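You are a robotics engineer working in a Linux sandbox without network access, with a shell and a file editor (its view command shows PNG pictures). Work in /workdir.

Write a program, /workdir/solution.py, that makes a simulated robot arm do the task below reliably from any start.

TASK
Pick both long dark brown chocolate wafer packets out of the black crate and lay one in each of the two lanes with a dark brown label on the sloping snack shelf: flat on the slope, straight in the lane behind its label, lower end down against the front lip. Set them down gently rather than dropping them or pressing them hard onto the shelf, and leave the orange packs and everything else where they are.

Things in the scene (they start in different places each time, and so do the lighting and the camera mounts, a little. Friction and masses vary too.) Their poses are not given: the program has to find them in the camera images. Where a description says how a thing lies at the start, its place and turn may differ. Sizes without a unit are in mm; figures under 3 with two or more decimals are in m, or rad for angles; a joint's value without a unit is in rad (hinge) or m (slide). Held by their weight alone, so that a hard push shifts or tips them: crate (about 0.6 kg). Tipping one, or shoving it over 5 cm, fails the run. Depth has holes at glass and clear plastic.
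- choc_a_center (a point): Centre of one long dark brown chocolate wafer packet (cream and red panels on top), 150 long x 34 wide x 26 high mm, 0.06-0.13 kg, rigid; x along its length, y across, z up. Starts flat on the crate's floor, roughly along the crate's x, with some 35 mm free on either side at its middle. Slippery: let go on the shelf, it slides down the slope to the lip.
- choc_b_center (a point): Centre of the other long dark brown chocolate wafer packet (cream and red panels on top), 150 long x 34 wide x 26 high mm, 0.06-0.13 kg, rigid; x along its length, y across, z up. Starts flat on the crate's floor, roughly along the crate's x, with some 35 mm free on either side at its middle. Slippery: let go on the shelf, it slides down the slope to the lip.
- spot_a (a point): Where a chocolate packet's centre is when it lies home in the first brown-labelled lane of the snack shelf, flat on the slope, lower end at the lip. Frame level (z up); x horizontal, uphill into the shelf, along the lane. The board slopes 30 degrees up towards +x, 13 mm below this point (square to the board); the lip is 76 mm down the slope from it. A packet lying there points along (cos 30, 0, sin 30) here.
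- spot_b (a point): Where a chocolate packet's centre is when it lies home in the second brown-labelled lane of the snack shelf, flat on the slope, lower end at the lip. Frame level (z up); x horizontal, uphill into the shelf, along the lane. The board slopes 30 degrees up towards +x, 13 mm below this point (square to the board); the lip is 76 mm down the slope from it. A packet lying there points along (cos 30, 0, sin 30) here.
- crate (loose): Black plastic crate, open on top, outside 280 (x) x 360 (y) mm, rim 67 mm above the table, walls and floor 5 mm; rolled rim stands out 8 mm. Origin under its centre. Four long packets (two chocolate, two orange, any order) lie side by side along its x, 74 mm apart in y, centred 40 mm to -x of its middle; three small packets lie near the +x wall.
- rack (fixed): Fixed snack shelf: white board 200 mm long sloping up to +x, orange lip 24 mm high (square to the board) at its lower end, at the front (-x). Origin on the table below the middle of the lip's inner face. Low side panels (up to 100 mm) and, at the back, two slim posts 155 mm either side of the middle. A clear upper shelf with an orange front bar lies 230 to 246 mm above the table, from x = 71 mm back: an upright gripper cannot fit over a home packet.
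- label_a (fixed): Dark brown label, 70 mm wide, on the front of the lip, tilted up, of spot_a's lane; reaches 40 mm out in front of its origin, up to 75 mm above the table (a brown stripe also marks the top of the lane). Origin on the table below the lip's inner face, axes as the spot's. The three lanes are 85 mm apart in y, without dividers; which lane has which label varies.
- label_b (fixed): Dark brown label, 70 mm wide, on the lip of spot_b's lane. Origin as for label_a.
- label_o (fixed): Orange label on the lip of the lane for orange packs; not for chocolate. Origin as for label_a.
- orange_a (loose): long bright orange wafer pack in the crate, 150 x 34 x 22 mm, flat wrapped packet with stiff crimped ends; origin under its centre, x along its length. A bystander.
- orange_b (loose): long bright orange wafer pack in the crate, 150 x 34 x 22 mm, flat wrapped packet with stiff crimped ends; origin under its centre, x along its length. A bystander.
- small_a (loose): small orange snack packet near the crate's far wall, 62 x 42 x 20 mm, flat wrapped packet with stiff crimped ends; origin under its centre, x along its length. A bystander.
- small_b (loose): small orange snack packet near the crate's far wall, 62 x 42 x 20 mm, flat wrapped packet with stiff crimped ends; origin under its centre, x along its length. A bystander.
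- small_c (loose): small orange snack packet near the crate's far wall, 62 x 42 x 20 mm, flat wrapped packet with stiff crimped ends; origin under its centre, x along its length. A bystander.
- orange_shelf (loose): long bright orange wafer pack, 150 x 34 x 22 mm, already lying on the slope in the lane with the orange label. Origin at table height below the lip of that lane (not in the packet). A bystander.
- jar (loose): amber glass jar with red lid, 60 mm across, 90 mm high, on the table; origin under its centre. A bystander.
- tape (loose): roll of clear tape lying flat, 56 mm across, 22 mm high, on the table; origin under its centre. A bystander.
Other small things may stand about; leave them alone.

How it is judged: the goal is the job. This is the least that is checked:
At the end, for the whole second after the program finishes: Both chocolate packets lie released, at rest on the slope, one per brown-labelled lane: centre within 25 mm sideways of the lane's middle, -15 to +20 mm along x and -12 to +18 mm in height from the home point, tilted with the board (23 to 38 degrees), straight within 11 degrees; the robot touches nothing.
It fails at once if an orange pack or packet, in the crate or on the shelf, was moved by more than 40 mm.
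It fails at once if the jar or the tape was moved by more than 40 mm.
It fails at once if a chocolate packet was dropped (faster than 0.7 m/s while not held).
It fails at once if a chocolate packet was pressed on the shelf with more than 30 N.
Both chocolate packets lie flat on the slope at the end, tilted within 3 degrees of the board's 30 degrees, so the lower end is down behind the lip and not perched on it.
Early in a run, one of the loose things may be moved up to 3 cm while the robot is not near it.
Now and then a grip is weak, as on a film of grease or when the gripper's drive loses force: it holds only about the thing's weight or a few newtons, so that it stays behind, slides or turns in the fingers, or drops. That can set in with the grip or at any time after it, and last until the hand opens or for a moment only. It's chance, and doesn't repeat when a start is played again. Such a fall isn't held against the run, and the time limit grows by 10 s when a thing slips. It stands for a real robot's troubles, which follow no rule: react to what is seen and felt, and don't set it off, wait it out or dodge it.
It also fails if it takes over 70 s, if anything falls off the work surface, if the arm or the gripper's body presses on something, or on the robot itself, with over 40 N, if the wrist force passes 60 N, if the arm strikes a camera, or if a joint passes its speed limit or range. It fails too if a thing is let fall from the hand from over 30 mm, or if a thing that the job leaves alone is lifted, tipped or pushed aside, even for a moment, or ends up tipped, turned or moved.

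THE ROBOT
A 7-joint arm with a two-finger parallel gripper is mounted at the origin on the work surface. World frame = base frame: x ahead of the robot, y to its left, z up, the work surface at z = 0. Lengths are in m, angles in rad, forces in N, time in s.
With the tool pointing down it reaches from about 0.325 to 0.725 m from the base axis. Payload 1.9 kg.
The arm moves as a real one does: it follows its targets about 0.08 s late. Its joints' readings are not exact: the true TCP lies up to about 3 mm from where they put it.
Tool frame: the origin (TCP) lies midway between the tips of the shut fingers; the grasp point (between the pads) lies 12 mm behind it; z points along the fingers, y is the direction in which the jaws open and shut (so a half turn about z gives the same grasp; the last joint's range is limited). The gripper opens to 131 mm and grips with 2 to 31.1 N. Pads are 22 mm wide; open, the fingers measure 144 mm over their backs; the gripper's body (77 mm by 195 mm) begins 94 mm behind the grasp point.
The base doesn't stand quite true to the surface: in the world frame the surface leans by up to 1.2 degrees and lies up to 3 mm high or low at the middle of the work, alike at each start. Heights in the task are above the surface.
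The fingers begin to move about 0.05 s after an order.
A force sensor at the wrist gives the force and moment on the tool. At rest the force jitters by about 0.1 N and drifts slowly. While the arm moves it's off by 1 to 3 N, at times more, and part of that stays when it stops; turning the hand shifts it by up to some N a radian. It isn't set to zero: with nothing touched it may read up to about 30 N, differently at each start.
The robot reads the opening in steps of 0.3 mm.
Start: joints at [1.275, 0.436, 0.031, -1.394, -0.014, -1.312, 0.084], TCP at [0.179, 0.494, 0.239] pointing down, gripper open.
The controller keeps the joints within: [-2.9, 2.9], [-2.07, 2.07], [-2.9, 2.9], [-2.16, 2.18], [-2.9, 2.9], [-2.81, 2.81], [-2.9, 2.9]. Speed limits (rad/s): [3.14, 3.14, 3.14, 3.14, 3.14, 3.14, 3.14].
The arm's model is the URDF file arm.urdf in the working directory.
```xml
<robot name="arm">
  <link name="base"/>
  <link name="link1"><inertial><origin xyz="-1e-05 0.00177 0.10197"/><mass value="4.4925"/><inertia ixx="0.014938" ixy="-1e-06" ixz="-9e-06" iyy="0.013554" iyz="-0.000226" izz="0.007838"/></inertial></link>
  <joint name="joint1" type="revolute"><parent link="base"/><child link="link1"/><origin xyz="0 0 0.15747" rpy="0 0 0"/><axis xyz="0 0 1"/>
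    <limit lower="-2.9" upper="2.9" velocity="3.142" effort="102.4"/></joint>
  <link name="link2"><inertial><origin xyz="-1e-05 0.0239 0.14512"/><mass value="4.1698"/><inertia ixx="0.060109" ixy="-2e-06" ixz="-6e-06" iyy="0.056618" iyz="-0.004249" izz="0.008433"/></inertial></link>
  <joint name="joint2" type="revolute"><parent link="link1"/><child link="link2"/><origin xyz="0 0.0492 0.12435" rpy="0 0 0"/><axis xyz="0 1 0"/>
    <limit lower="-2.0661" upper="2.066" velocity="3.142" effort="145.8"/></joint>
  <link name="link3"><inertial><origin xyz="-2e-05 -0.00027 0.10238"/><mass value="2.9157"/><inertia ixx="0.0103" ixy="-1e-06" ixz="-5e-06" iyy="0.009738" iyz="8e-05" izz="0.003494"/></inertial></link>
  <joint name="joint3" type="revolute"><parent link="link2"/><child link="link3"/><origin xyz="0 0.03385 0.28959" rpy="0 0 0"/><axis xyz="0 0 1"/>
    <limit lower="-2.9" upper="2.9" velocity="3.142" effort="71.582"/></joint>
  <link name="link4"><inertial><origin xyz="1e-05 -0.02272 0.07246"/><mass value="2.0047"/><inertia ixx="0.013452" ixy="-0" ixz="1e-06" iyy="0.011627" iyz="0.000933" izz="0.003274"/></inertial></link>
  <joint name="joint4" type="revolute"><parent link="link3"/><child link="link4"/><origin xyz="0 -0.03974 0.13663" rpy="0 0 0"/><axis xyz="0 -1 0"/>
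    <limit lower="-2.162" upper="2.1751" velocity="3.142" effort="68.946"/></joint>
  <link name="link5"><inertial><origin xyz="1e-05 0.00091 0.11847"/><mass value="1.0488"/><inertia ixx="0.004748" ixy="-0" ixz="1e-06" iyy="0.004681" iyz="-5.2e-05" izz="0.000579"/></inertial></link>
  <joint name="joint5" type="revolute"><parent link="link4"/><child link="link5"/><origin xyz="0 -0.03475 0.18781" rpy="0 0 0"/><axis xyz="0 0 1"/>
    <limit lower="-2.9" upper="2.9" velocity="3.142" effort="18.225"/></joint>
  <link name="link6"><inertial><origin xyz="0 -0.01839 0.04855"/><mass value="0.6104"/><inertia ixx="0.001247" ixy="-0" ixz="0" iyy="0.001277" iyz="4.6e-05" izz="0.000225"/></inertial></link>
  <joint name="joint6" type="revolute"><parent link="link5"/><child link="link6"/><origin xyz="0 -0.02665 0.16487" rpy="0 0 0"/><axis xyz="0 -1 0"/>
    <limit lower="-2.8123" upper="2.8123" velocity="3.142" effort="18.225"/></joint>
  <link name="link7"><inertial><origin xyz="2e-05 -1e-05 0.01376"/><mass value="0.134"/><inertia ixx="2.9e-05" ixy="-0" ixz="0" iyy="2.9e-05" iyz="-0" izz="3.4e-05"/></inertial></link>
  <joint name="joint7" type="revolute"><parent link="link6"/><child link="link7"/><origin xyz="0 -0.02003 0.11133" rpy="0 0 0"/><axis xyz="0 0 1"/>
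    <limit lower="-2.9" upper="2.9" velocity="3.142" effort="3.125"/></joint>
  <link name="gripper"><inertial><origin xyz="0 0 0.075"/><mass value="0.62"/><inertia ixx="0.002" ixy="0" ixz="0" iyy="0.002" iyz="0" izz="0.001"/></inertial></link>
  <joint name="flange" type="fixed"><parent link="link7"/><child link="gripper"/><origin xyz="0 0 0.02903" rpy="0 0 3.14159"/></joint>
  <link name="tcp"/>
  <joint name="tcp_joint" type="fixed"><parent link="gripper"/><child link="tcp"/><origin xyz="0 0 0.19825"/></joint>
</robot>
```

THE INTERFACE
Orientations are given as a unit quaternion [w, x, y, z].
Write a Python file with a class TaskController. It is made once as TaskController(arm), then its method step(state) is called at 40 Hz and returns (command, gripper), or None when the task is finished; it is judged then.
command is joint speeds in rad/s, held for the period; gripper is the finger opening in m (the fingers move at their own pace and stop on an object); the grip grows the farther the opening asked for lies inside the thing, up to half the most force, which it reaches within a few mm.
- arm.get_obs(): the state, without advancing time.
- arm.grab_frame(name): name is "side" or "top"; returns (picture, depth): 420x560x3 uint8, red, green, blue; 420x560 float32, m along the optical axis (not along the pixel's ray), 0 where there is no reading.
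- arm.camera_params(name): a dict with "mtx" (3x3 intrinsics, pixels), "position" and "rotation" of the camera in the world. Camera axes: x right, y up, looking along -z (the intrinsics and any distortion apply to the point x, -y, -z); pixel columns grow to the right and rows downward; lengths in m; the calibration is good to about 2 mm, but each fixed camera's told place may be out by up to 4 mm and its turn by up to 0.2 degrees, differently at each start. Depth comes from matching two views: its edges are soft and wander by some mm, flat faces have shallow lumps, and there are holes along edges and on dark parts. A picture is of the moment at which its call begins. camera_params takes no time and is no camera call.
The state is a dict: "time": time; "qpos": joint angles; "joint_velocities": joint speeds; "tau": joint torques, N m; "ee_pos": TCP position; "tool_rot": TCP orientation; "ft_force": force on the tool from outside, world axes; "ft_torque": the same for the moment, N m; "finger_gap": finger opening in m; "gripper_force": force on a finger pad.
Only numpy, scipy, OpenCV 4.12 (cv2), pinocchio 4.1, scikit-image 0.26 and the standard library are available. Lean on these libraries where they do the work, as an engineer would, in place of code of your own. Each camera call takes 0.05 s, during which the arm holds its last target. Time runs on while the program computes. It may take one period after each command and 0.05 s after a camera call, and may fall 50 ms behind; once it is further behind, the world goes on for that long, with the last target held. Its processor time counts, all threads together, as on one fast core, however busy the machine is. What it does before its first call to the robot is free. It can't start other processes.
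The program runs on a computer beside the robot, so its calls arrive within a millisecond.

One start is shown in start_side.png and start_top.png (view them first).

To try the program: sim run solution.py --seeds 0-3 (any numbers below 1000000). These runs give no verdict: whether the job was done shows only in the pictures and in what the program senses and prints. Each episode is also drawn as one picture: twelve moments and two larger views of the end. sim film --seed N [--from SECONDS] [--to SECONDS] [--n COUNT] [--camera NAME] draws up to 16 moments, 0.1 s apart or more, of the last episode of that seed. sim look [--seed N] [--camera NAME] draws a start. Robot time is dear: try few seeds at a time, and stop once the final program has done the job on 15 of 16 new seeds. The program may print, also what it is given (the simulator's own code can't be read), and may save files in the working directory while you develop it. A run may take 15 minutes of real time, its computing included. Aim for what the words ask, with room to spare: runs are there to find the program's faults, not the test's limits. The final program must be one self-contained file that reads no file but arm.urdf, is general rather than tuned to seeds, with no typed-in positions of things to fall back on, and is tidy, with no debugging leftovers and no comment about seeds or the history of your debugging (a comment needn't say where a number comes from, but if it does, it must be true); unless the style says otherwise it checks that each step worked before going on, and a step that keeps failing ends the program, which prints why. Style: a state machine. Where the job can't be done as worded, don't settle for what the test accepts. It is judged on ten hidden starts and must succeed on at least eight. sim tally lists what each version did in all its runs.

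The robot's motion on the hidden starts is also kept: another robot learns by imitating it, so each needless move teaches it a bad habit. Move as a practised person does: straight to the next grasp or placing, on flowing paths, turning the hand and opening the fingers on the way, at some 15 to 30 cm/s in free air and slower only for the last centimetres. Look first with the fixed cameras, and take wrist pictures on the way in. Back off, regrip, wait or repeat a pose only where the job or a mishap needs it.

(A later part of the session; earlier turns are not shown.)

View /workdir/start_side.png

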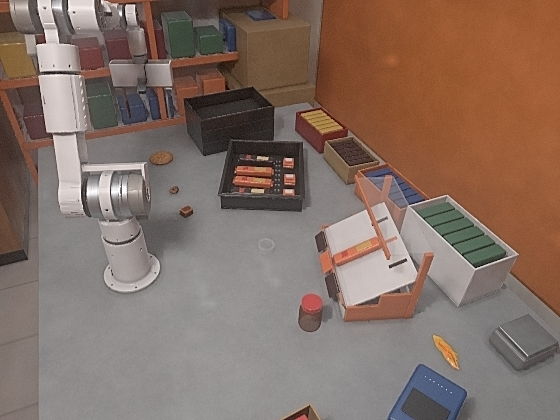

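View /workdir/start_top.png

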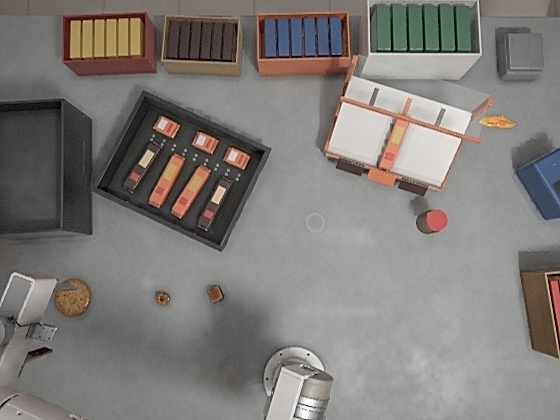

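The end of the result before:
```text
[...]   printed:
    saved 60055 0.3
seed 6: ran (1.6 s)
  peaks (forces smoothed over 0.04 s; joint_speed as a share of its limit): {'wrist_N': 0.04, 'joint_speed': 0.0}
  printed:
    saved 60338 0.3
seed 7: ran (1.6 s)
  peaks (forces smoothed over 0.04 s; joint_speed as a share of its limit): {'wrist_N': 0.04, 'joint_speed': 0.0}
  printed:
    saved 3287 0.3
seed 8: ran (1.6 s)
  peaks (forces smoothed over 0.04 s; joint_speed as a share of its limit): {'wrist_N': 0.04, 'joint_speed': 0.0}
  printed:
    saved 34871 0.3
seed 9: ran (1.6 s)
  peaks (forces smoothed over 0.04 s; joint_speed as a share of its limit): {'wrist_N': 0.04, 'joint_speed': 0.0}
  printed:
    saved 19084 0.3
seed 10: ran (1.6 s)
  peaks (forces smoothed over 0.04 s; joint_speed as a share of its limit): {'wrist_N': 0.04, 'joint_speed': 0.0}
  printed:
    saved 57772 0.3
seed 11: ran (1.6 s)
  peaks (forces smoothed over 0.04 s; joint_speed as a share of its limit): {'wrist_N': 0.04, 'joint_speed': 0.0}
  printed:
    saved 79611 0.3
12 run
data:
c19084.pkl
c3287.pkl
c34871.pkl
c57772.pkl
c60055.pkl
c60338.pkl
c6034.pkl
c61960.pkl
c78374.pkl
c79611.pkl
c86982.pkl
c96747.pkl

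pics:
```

```bash
cd /workdir/data; i=0; for k in 78374 86982 6034 61960 96747 60055 60338 3287 34871 19084 57772 79611; do mv c$k.pkl s$i.pkl; i=$((i+1)); done; cd ..
cat > v.py <<'E'
import pickle,numpy as np,cv2
np.set_printoptions(precision=4,suppress=True)
D=[pickle.load(open(f'data/s{i}.pkl','rb')) for i in range(12)]
print(D[0]['st']);
for d in D[:3]: print(d['top_p'],d['side_p'])
for n in('top','side'):
  im=np.vstack([np.hstack([D[r*3+c][n][0][0] for c in range(3)]) for r in range(4)])
  cv2.imwrite(f'pics/all_{n}.png',im[...,::-1])
E
python v.py
```

View /workdir/pics/all_top.png

View /workdir/pics/all_side.png

```text
{'time': 0.0, 'qpos': array([ 1.2747,  0.4357,  0.0329, -1.3998, -0.0118, -1.3125,  0.0837]), 'joint_velocities': array([-0.0017, -0.0003, -0.0018,  0.0001, -0.0006, -0.0002, -0.    ]), 'tau': array([ -0.0911, -26.3414,  -1.6845,   8.6614,  -0.6445,  -0.0212,
         0.0105]), 'ee_pos': array([0.177 , 0.4915, 0.2363]), 'tool_rot': array([ 0.001 ,  0.8185,  0.5744, -0.0031]), 'ft_force': array([  8.8854,  17.2756, -28.9493]), 'ft_torque': array([ 0.4293, -0.5402, -0.1938]), 'gripper_force': 0.0, 'finger_gap': 0.13134}
{'mtx': array([[454.2747,   0.    , 289.3524],
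       [  0.    , 454.2747, 205.0489],
       [  0.    ,   0.    ,   1.    ]]), 'position': array([ 0.288 , -0.0251,  1.2153]), 'rotation': array([-0.7028, -0.0563,  0.0491,  0.7075])} {'mtx': array([[428.5707,   0.    , 271.5164],
       [  0.    , 428.5707, 209.6841],
       [  0.    ,   0.    ,   1.    ]]), 'position': array([ 0.0237, -0.9646,  0.9069]), 'rotation': array([ 0.8787,  0.4275, -0.0945, -0.1901])}
{'mtx': array([[454.2747,   0.    , 289.3524],
       [  0.    , 454.2747, 205.0489],
       [  0.    ,   0.    ,   1.    ]]), 'position': array([ 0.273 , -0.0156,  1.238 ]), 'rotation': array([-0.6974, -0.0606,  0.0509,  0.7123])} {'mtx': array([[428.5707,   0.    , 271.5164],
       [  0.    , 428.5707, 209.6841],
       [  0.    ,   0.    ,   1.    ]]), 'position': array([ 0.0232, -0.9503,  0.9213]), 'rotation': array([ 0.8774,  0.4247, -0.0853, -0.2063])}
{'mtx': array([[454.2747,   0.    , 289.3524],
       [  0.    , 454.2747, 205.0489],
       [  0.    ,   0.    ,   1.    ]]), 'position': array([0.2827, 0.0023, 1.2413]), 'rotation': array([ 0.7106,  0.049 , -0.0587, -0.6994])} {'mtx': array([[428.5707,   0.    , 271.5164],
       [  0.    , 428.5707, 209.6841],
       [  0.    ,   0.    ,   1.    ]]), 'position': array([ 0.0189, -0.9479,  0.9427]), 'rotation': array([ 0.8826,  0.4144, -0.0967, -0.1996])}
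```

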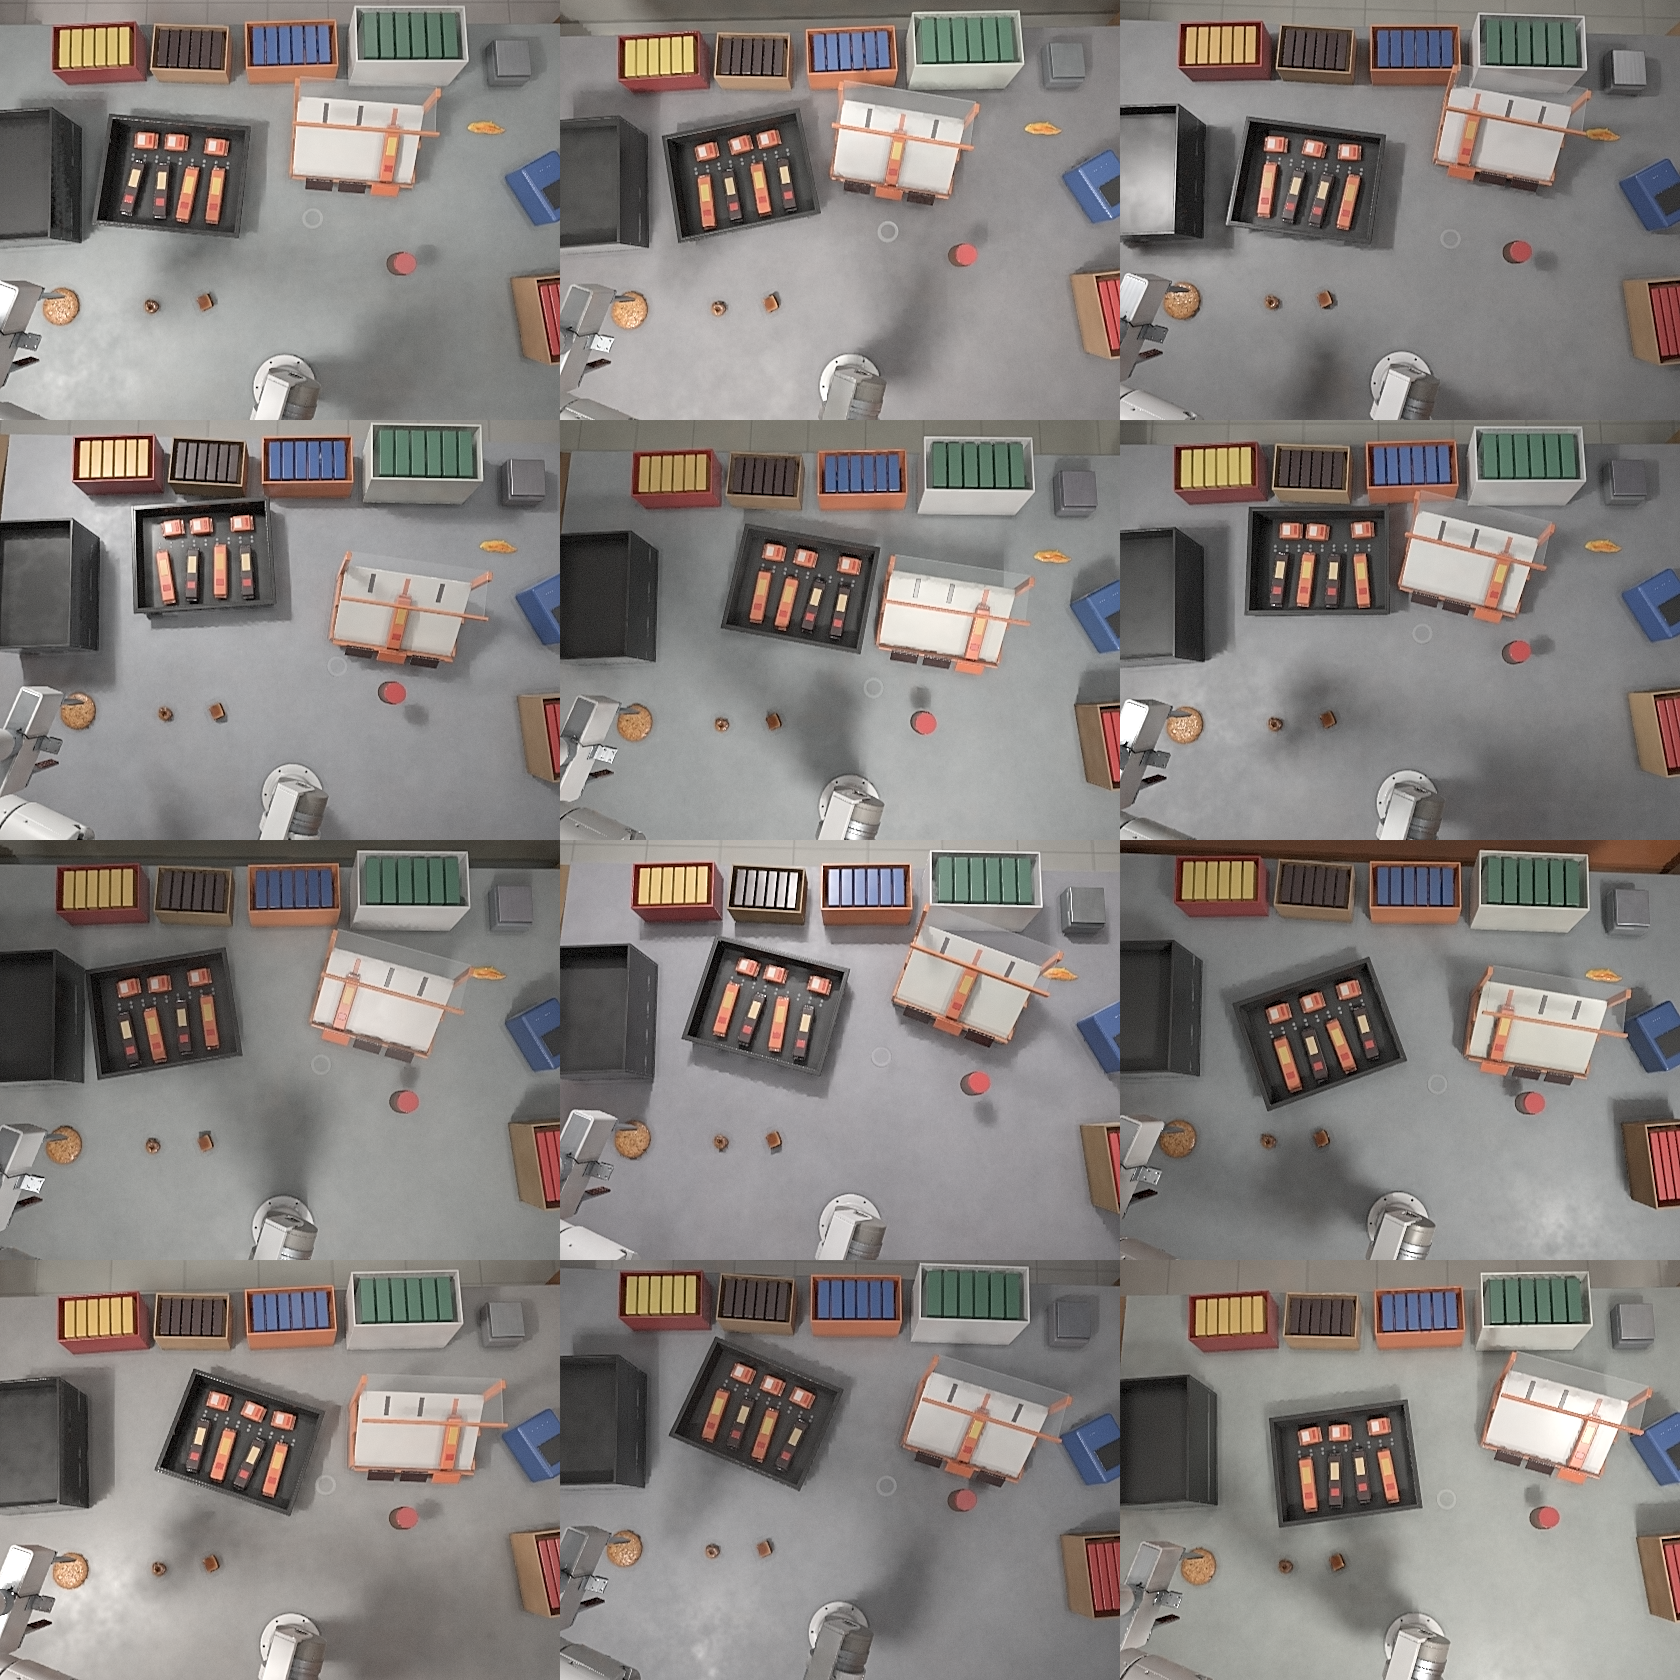

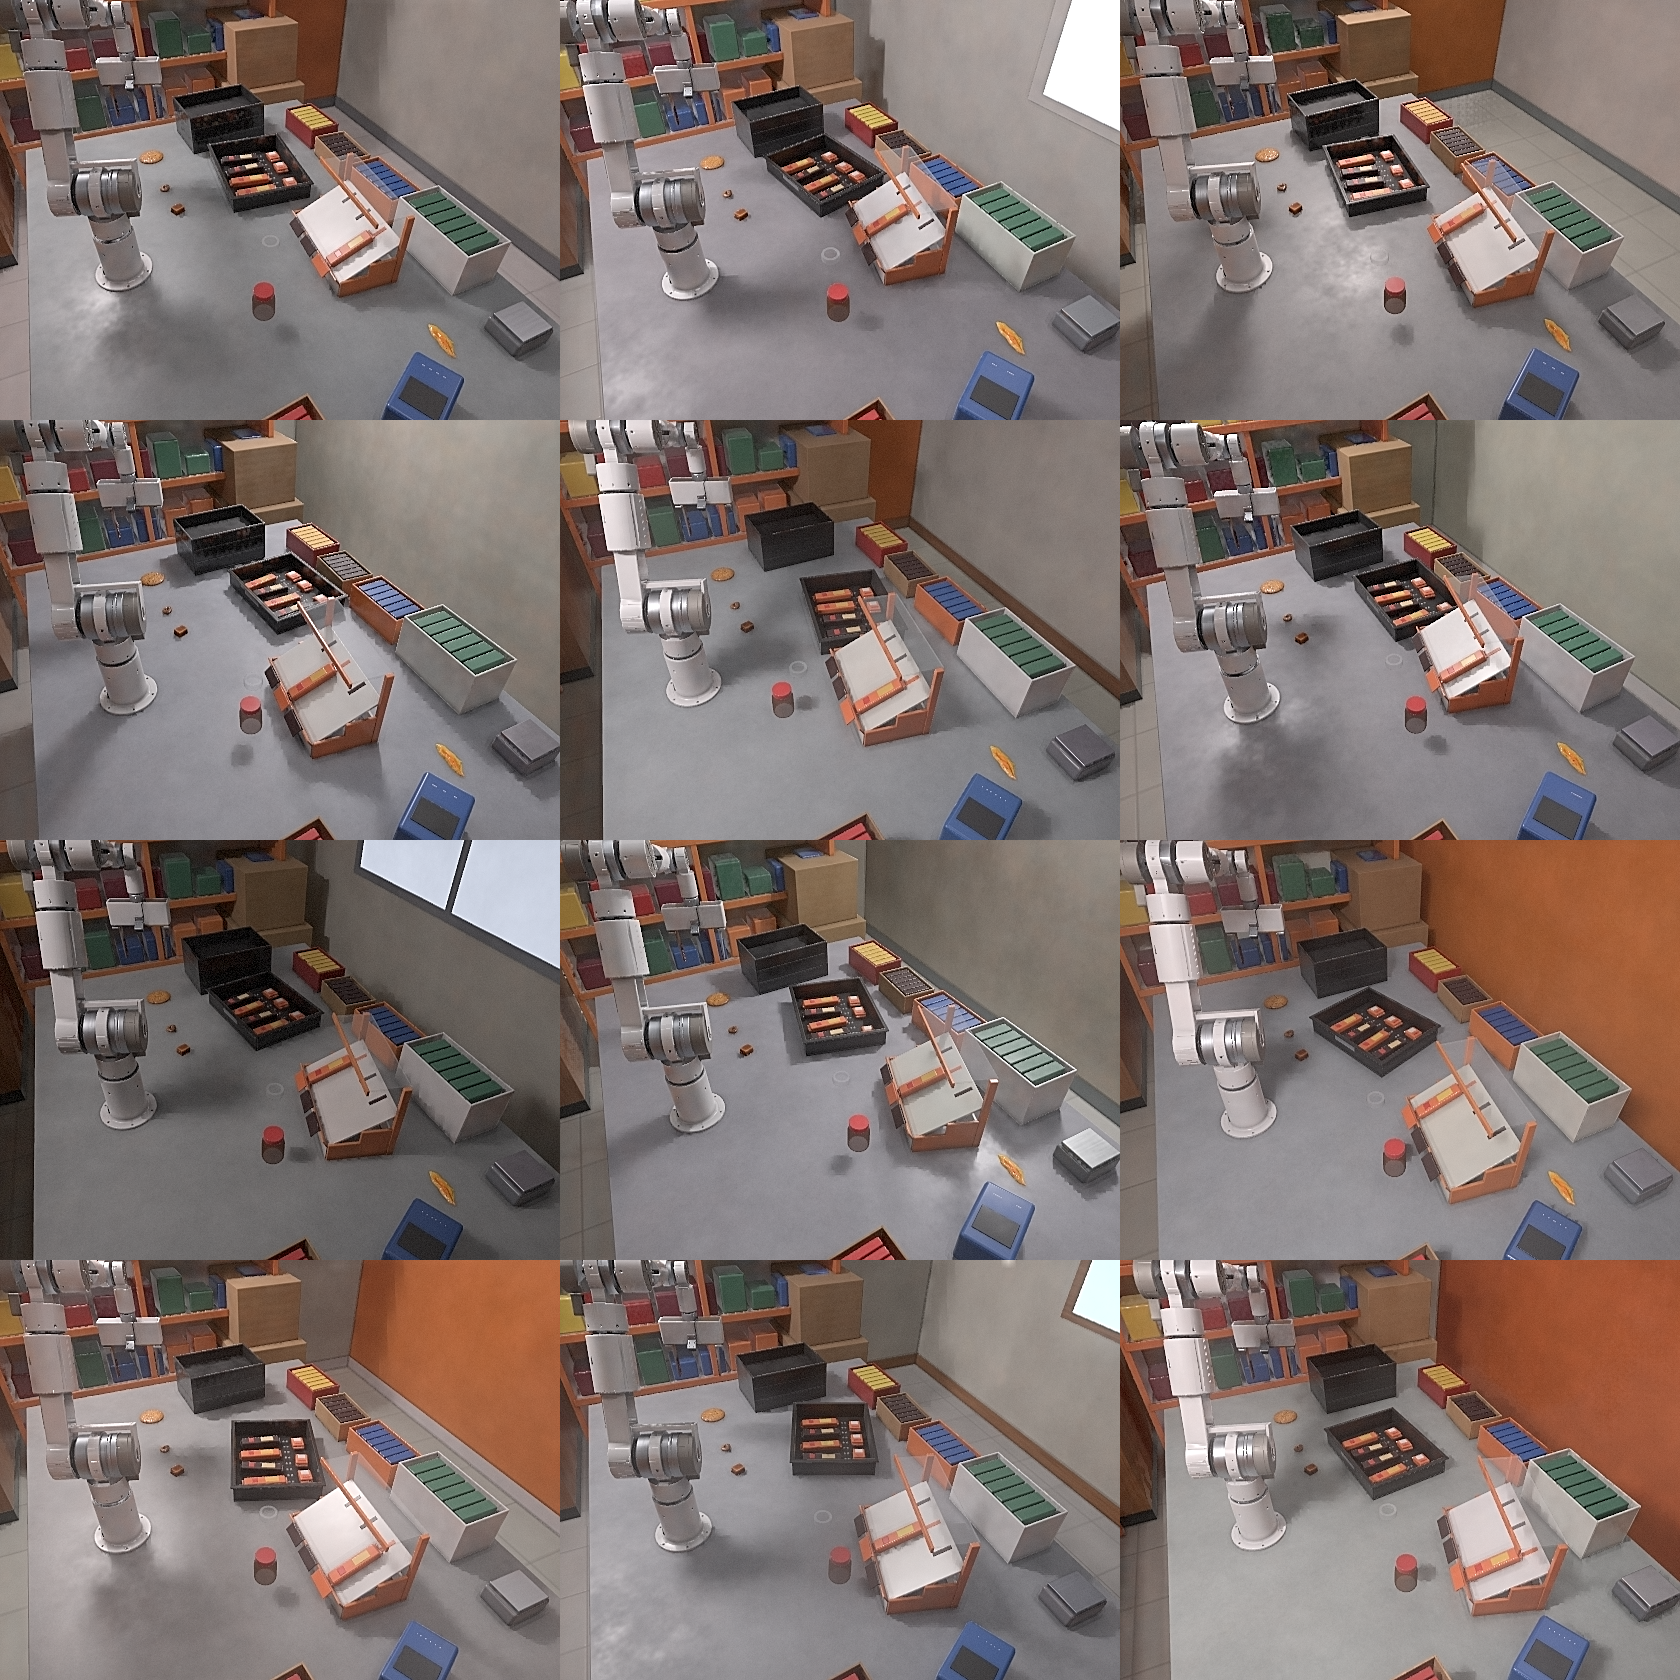

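```bash
cd /workdir; cat > u.py <<'E'
import pickle,numpy as np,cv2
from scipy.spatial.transform import Rotation as Rot
np.set_printoptions(precision=4,suppress=True,linewidth=160)
def load(i): return pickle.load(open(f'data/s{i}.pkl','rb'))
def cloud(dep,p):
    K=p['mtx'];q=p['rotation'];R=Rot.from_quat([*q[1:],q[0]]).as_matrix()@np.diag([1,-1,-1])
    v,u=np.mgrid[:420,:560]
    r=np.stack([(u-K[0,2])/K[0,0],(v-K[1,2])/K[1,1],np.ones_like(u)],-1)
    return (r*dep[...,None])@R.T+p['position']
E
cat > v.py <<'E'
from u import *
for i in range(12):
  d=load(i)
  out=[]
  for n in('top','side'):
    dep=d[n][0][1];P=cloud(dep,d[n+'_p'])
    m=(dep>0)&(abs(P[...,2])<.03)&(P[...,0]>.1)&(P[...,0]<.8)&(abs(P[...,1])<.6)
    Q=P[m];A=np.c_[Q[:,0]-.5,Q[:,1],np.ones(len(Q))];k=np.ones(len(Q),bool)
    for t in(.01,.005,.004,.004):
        c=np.linalg.lstsq(A[k],Q[k,2],rcond=None)[0];r=Q[:,2]-A@c;k=abs(r)<t
    out+=[c,r[k].std().round(4),np.std((dep-d[n][1][1])[m&(d[n][1][1]>0)]).round(4)]
  print(i,*out)
d=load(1);im,dep=d['top'][0];P=cloud(dep,d['top_p'])
s=np.s_[60:260,90:430]
h=cv2.applyColorMap(np.clip((P[...,2]+.01)/.16*255,0,255).astype('u1'),cv2.COLORMAP_TURBO);h[dep==0]=0
cv2.imwrite('pics/z.png',cv2.resize(np.vstack([im[s][...,::-1],h[s]]),None,fx=4.5,fy=4.5,interpolation=cv2.INTER_CUBIC))
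im,dep=d['side'][0];P=cloud(dep,d['side_p'])
s=np.s_[40:310,90:430]
h=cv2.applyColorMap(np.clip((P[...,2]+.01)/.26*255,0,255).astype('u1'),cv2.COLORMAP_TURBO);h[dep==0]=0
cv2.imwrite('pics/z2.png',cv2.resize(np.vstack([im[s][...,::-1],h[s]]),None,fx=3.5,fy=3.5,interpolation=cv2.INTER_CUBIC))
E
python v.py
```

View /workdir/pics/z.png

View /workdir/pics/z2.png

```text
0 [0.0031 0.0147 0.0049] 0.0021 0.0039 [-0.0019  0.0154  0.0046] 0.002 0.0048
1 [ 0.0022  0.0174 -0.0028] 0.0021 0.0042 [ 0.      0.0139 -0.0019] 0.002 0.0048
2 [0.0051 0.0136 0.0074] 0.0021 0.004 [0.0062 0.0148 0.0037] 0.002 0.0049
3 [0.0024 0.0115 0.0045] 0.0021 0.004 [ 0.0038  0.0114 -0.0029] 0.002 0.005
4 [ 0.0008  0.0123 -0.0061] 0.0021 0.0042 [0.     0.0153 0.0036] 0.002 0.0051
5 [0.0043 0.0142 0.0025] 0.0021 0.004 [0.0022 0.0155 0.0055] 0.002 0.0048
6 [ 0.0029  0.0108 -0.0002] 0.0021 0.0041 [ 0.0061  0.0134 -0.0003] 0.002 0.005
7 [0.005  0.0127 0.0051] 0.0021 0.004 [0.0043 0.0136 0.003 ] 0.002 0.0051
8 [ 0.0012  0.0139 -0.0016] 0.0021 0.0041 [-0.0002  0.0119  0.0029] 0.0021 0.0054
9 [0.0029 0.0126 0.0062] 0.0021 0.0041 [0.0008 0.0175 0.0029] 0.002 0.0051
10 [ 0.0023  0.0154 -0.0034] 0.0021 0.0042 [0.0011 0.0166 0.0048] 0.002 0.0051
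11 [-0.0006  0.0126 -0.0007] 0.0021 0.0042 [0.0008 0.015  0.0019] 0.002 0.0054
```

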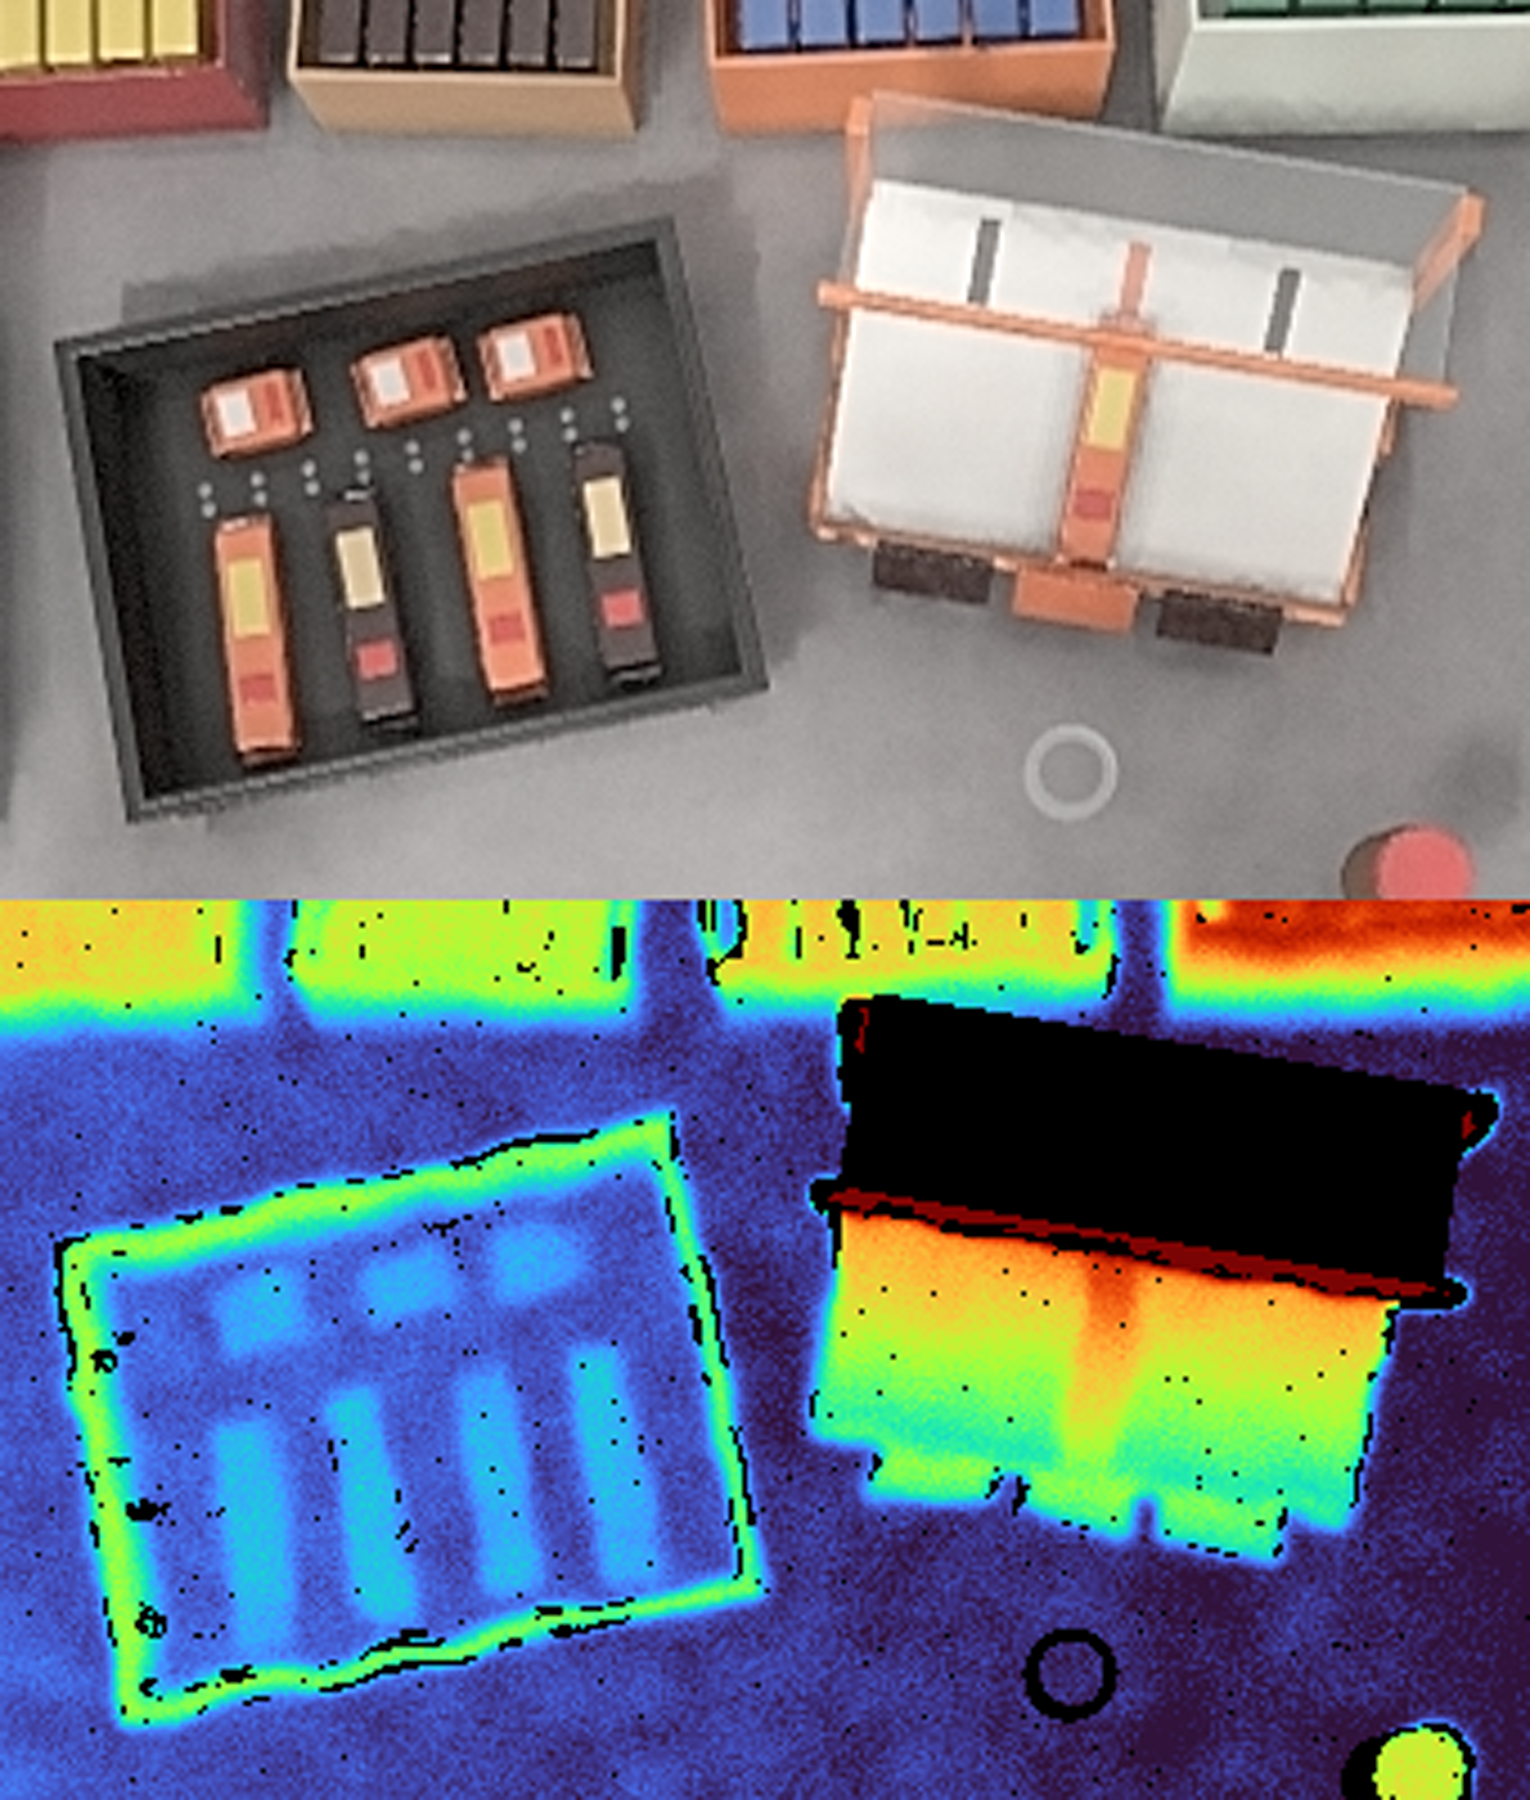

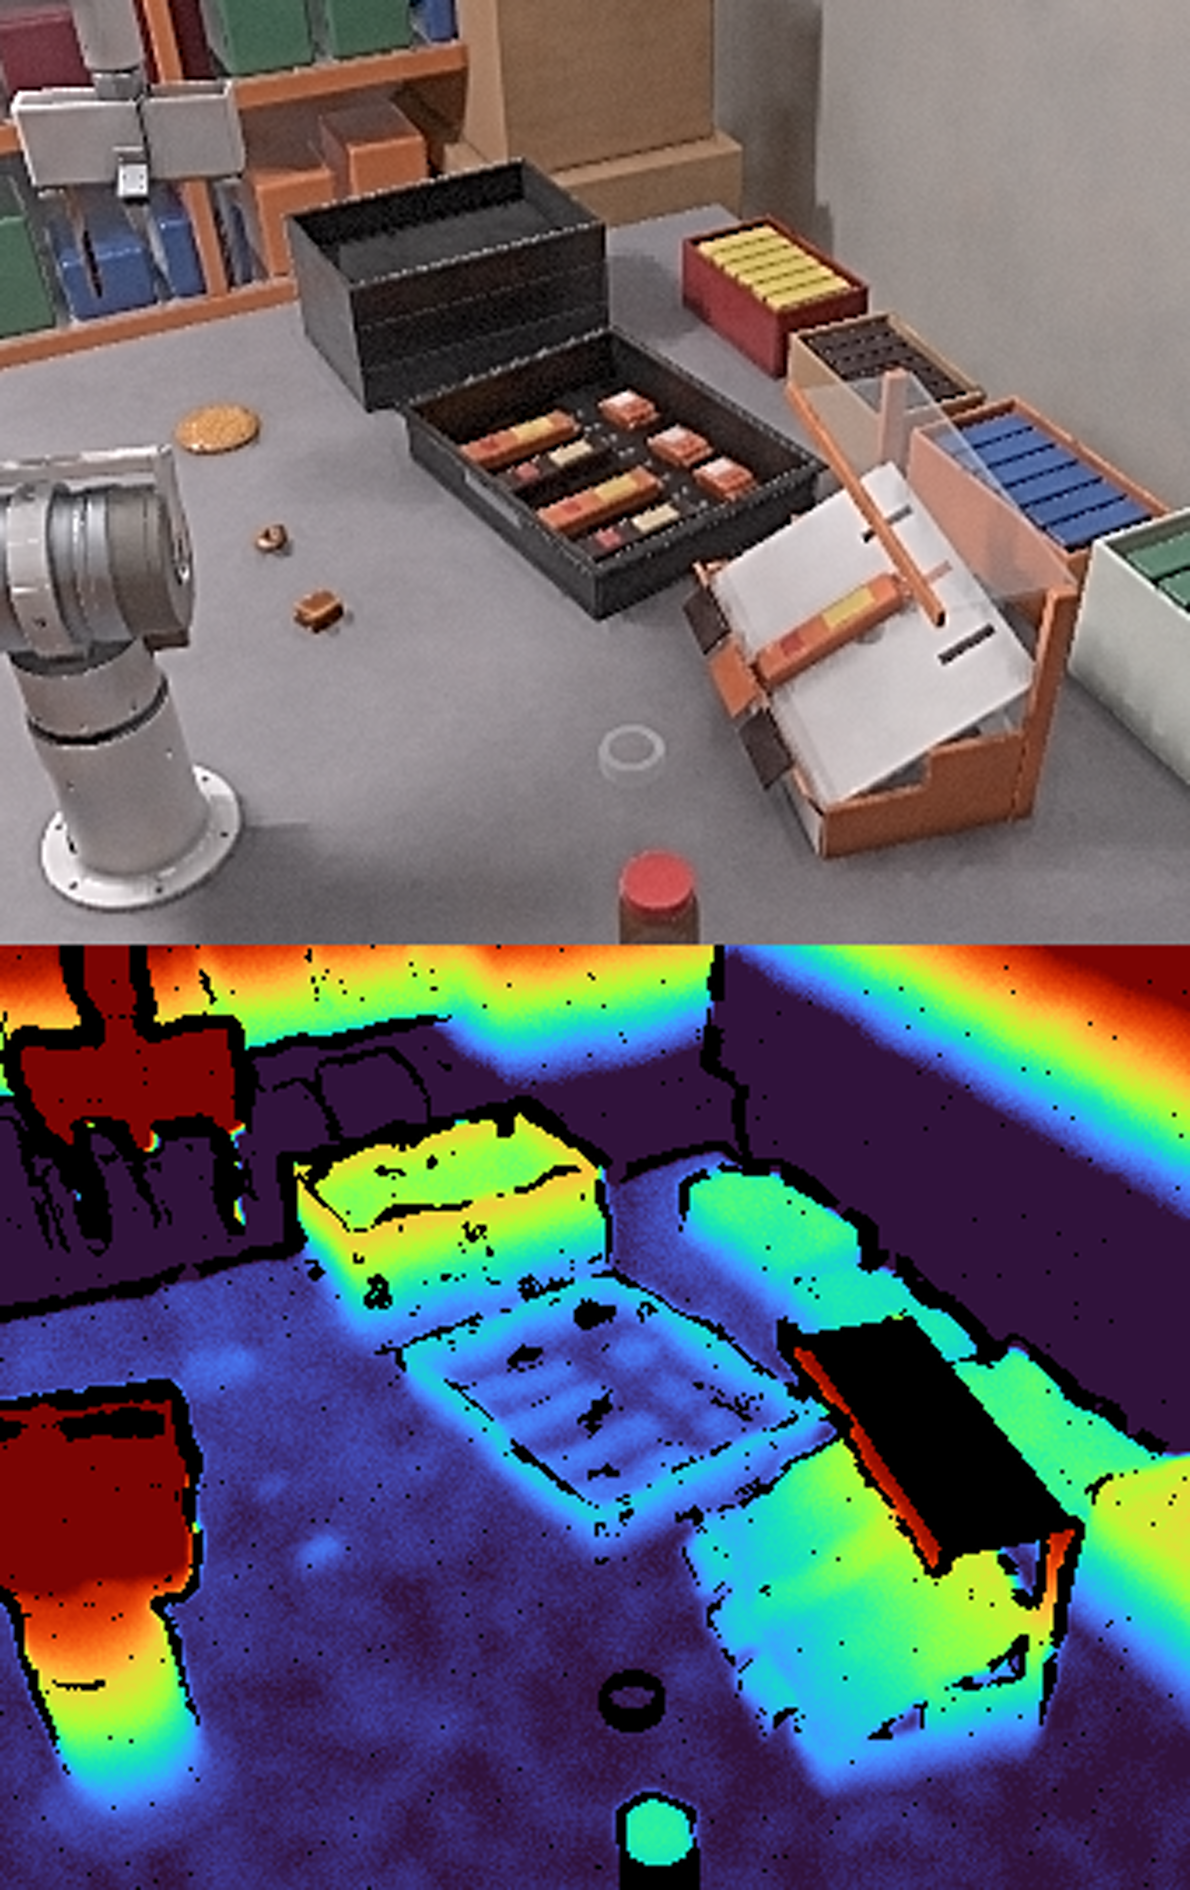

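```bash
cd /workdir; cat > v.py <<'E'
from u import *
from scipy import ndimage as ni
def level(d,n):
    dep=np.stack([f[1] for f in d[n]]);ok=(dep>0).all(0);dep=dep.mean(0)*ok
    p=d[n+'_p'];P=cloud(dep,p)
    m=(dep>0)&(abs(P[...,2])<.03)&(P[...,0]>.1)&(P[...,0]<.8)&(abs(P[...,1])<.6)
    Q=P[m];A=np.c_[Q[:,0]-.5,Q[:,1],np.ones(len(Q))];k=np.ones(len(Q),bool)
    for t in(.01,.005,.004,.004):
        c=np.linalg.lstsq(A[k],Q[k,2],rcond=None)[0];r=Q[:,2]-A@c;k=abs(r)<t
    L=Rot.from_rotvec([c[1],-c[0],0]).as_matrix();o=np.array([.5,0,c[2]])
    q=p['rotation'];R=Rot.from_quat([*q[1:],q[0]]).as_matrix()@np.diag([1,-1,-1])
    return (P-o)@L+[.5,0,0],ok,L.T@R,(p['position']-o)@L+[.5,0,0],p['mtx']
tiles=[];prof=np.zeros((700,900,3),'u1')
for i in range(12):
  d=load(i)
  for n in('top','side'):
    P,ok,R,C,K=level(d,n);im=d[n][0][0];hsv=cv2.cvtColor(im,cv2.COLOR_RGB2HSV)
    S=cv2.GaussianBlur(P,(0,0),2);N=np.cross(np.gradient(S,axis=0),np.gradient(S,axis=1));N/=np.linalg.norm(N,axis=-1,keepdims=True)+1e-12
    m=ok&(hsv[...,1]<50)&(hsv[...,2]>100)&(P[...,2]>.04)&(P[...,2]<.14)&(P[...,0]>.25)&(P[...,0]<.72)&(abs(P[...,1])<.5)
    l,_=ni.label(ni.binary_erosion(ni.binary_closing(m),iterations=3));m=(l==np.argmax(np.bincount(l.ravel())[1:])+1)&ok
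    Q=P[m];A=np.c_[Q[:,:2],np.ones(len(Q))];k=np.ones(len(Q),bool)
    for t in(.01,.005,.004,.004):
        c=np.linalg.lstsq(A[k],Q[k,2],rcond=None)[0];r=Q[:,2]-A@c;k=abs(r)<t
    yaw=np.arctan2(c[1],c[0]);mu=Q[k].mean(0);ex=np.array([np.cos(yaw),np.sin(yaw),0]);ey=np.array([-ex[1],ex[0],0]);es=ex*.866+[0,0,.5]
    o=mu-es*(mu[2]-.04)*2
    print(i,n,np.degrees([yaw,np.arctan(np.hypot(*c[:2]))]),o,np.hypot(*o[:2]).round(3),np.median(hsv[m],0))
    s,y=np.mgrid[.22:-.08:300j,.2:-.2:400j];W=o+s[...,None]*es+y[...,None]*ey;X=(W-C)@R;uv=(X/X[...,2:])@K.T
    t=cv2.remap(im,uv[...,0].astype('f4'),uv[...,1].astype('f4'),cv2.INTER_CUBIC);t[220,::4]=(0,255,0);t[::4,200]=(0,255,0)
    if i<8:tiles.append(t)
    if n=='top':
      Z=(P[ok]-o*[1,1,0])@np.c_[ex,ey,[0,0,1]];kk=(abs(Z[:,1])<.11)&(Z[:,0]>-.1)&(Z[:,0]<.25)&(Z[:,2]>0)&(Z[:,2]<.27)
      prof[(699-Z[kk,2]*2500).astype(int),((Z[kk,0]+.1)*2500).astype(int)]=im[ok][kk]
prof[699::-25,::5]=90;prof[::5,::25]=90
cv2.imwrite('pics/z.png',np.vstack([np.hstack(tiles[r*4:r*4+4]) for r in range(4)])[...,::-1]);cv2.imwrite('pics/z2.png',prof[...,::-1])
E
python v.py
```

View /workdir/pics/z.png

View /workdir/pics/z2.png

```text
0 top [-4.8357 30.6311] [ 0.5189 -0.1288  0.04  ] 0.535 [ 16.  12. 227.]
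0 side [-3.8819 30.1061] [ 0.5116 -0.1378  0.04  ] 0.53 [  3.  11. 230.]
1 top [-11.6209  30.5386] [ 0.5164 -0.0196  0.04  ] 0.517 [ 15.  11. 225.]
1 side [-9.0791 28.8694] [ 0.4827 -0.2076  0.04  ] 0.526 [176.  10. 204.]
2 top [-9.7458 29.7687] [ 0.5398 -0.2761  0.04  ] 0.606 [ 13.  11. 191.]
2 side [-9.1806 29.0653] [ 0.5394 -0.2853  0.04  ] 0.61 [  6.  17. 209.]
3 top [-6.4014 27.6383] [ 0.3835 -0.1658  0.04  ] 0.418 [ 16.  15. 198.]
3 side [-8.339  30.3554] [ 0.363 -0.339  0.04 ] 0.497 [  8.  14. 184.]
4 top [-9.3134 29.5683] [ 0.3827 -0.1793  0.04  ] 0.423 [ 20.  13. 237.]
4 side [-9.7789 30.0465] [ 0.3846 -0.1786  0.04  ] 0.424 [ 11.  18. 201.]
5 top [-14.6636  30.1386] [ 0.5174 -0.0899  0.04  ] 0.525 [ 21.  10. 209.]
5 side [-10.0242  28.2004] [ 0.5165 -0.0964  0.04  ] 0.525 [  3.  10. 228.]
6 top [-14.1323  30.3819] [ 0.4612 -0.2606  0.04  ] 0.53 [ 14.  13. 219.]
6 side [-14.6486  29.9337] [ 0.4647 -0.2655  0.04  ] 0.535 [  7.  22. 153.]
7 top [-20.2544  30.7061] [ 0.4915 -0.3276  0.04  ] 0.591 [ 22.  14. 198.]
7 side [-20.2515  29.2446] [ 0.4903 -0.3317  0.04  ] 0.592 [ 19.  14. 185.]
8 top [-8.3567 29.2452] [ 0.3949 -0.3693  0.04  ] 0.541 [ 24.  17. 211.]
8 side [-8.3231 29.8258] [ 0.3922 -0.3862  0.04  ] 0.55 [ 14.  22. 197.]
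9 top [-3.9506 30.4631] [ 0.4387 -0.2836  0.04  ] 0.522 [ 14.  17. 214.]
9 side [-3.1721 29.8884] [ 0.4327 -0.287   0.04  ] 0.519 [  4.  14. 234.]
10 top [-17.2448  28.9597] [ 0.468  -0.2228  0.04  ] 0.518 [ 13.  12. 190.]
10 side [-13.5966  30.2479] [ 0.4168 -0.3957  0.04  ] 0.575 [  4.  10. 213.]
11 top [-15.9933  31.044 ] [ 0.4718 -0.2969  0.04  ] 0.557 [ 16.  11. 242.]
11 side [-18.0454  28.9739] [ 0.48   -0.2872  0.04  ] 0.559 [  2.  14. 218.]
```

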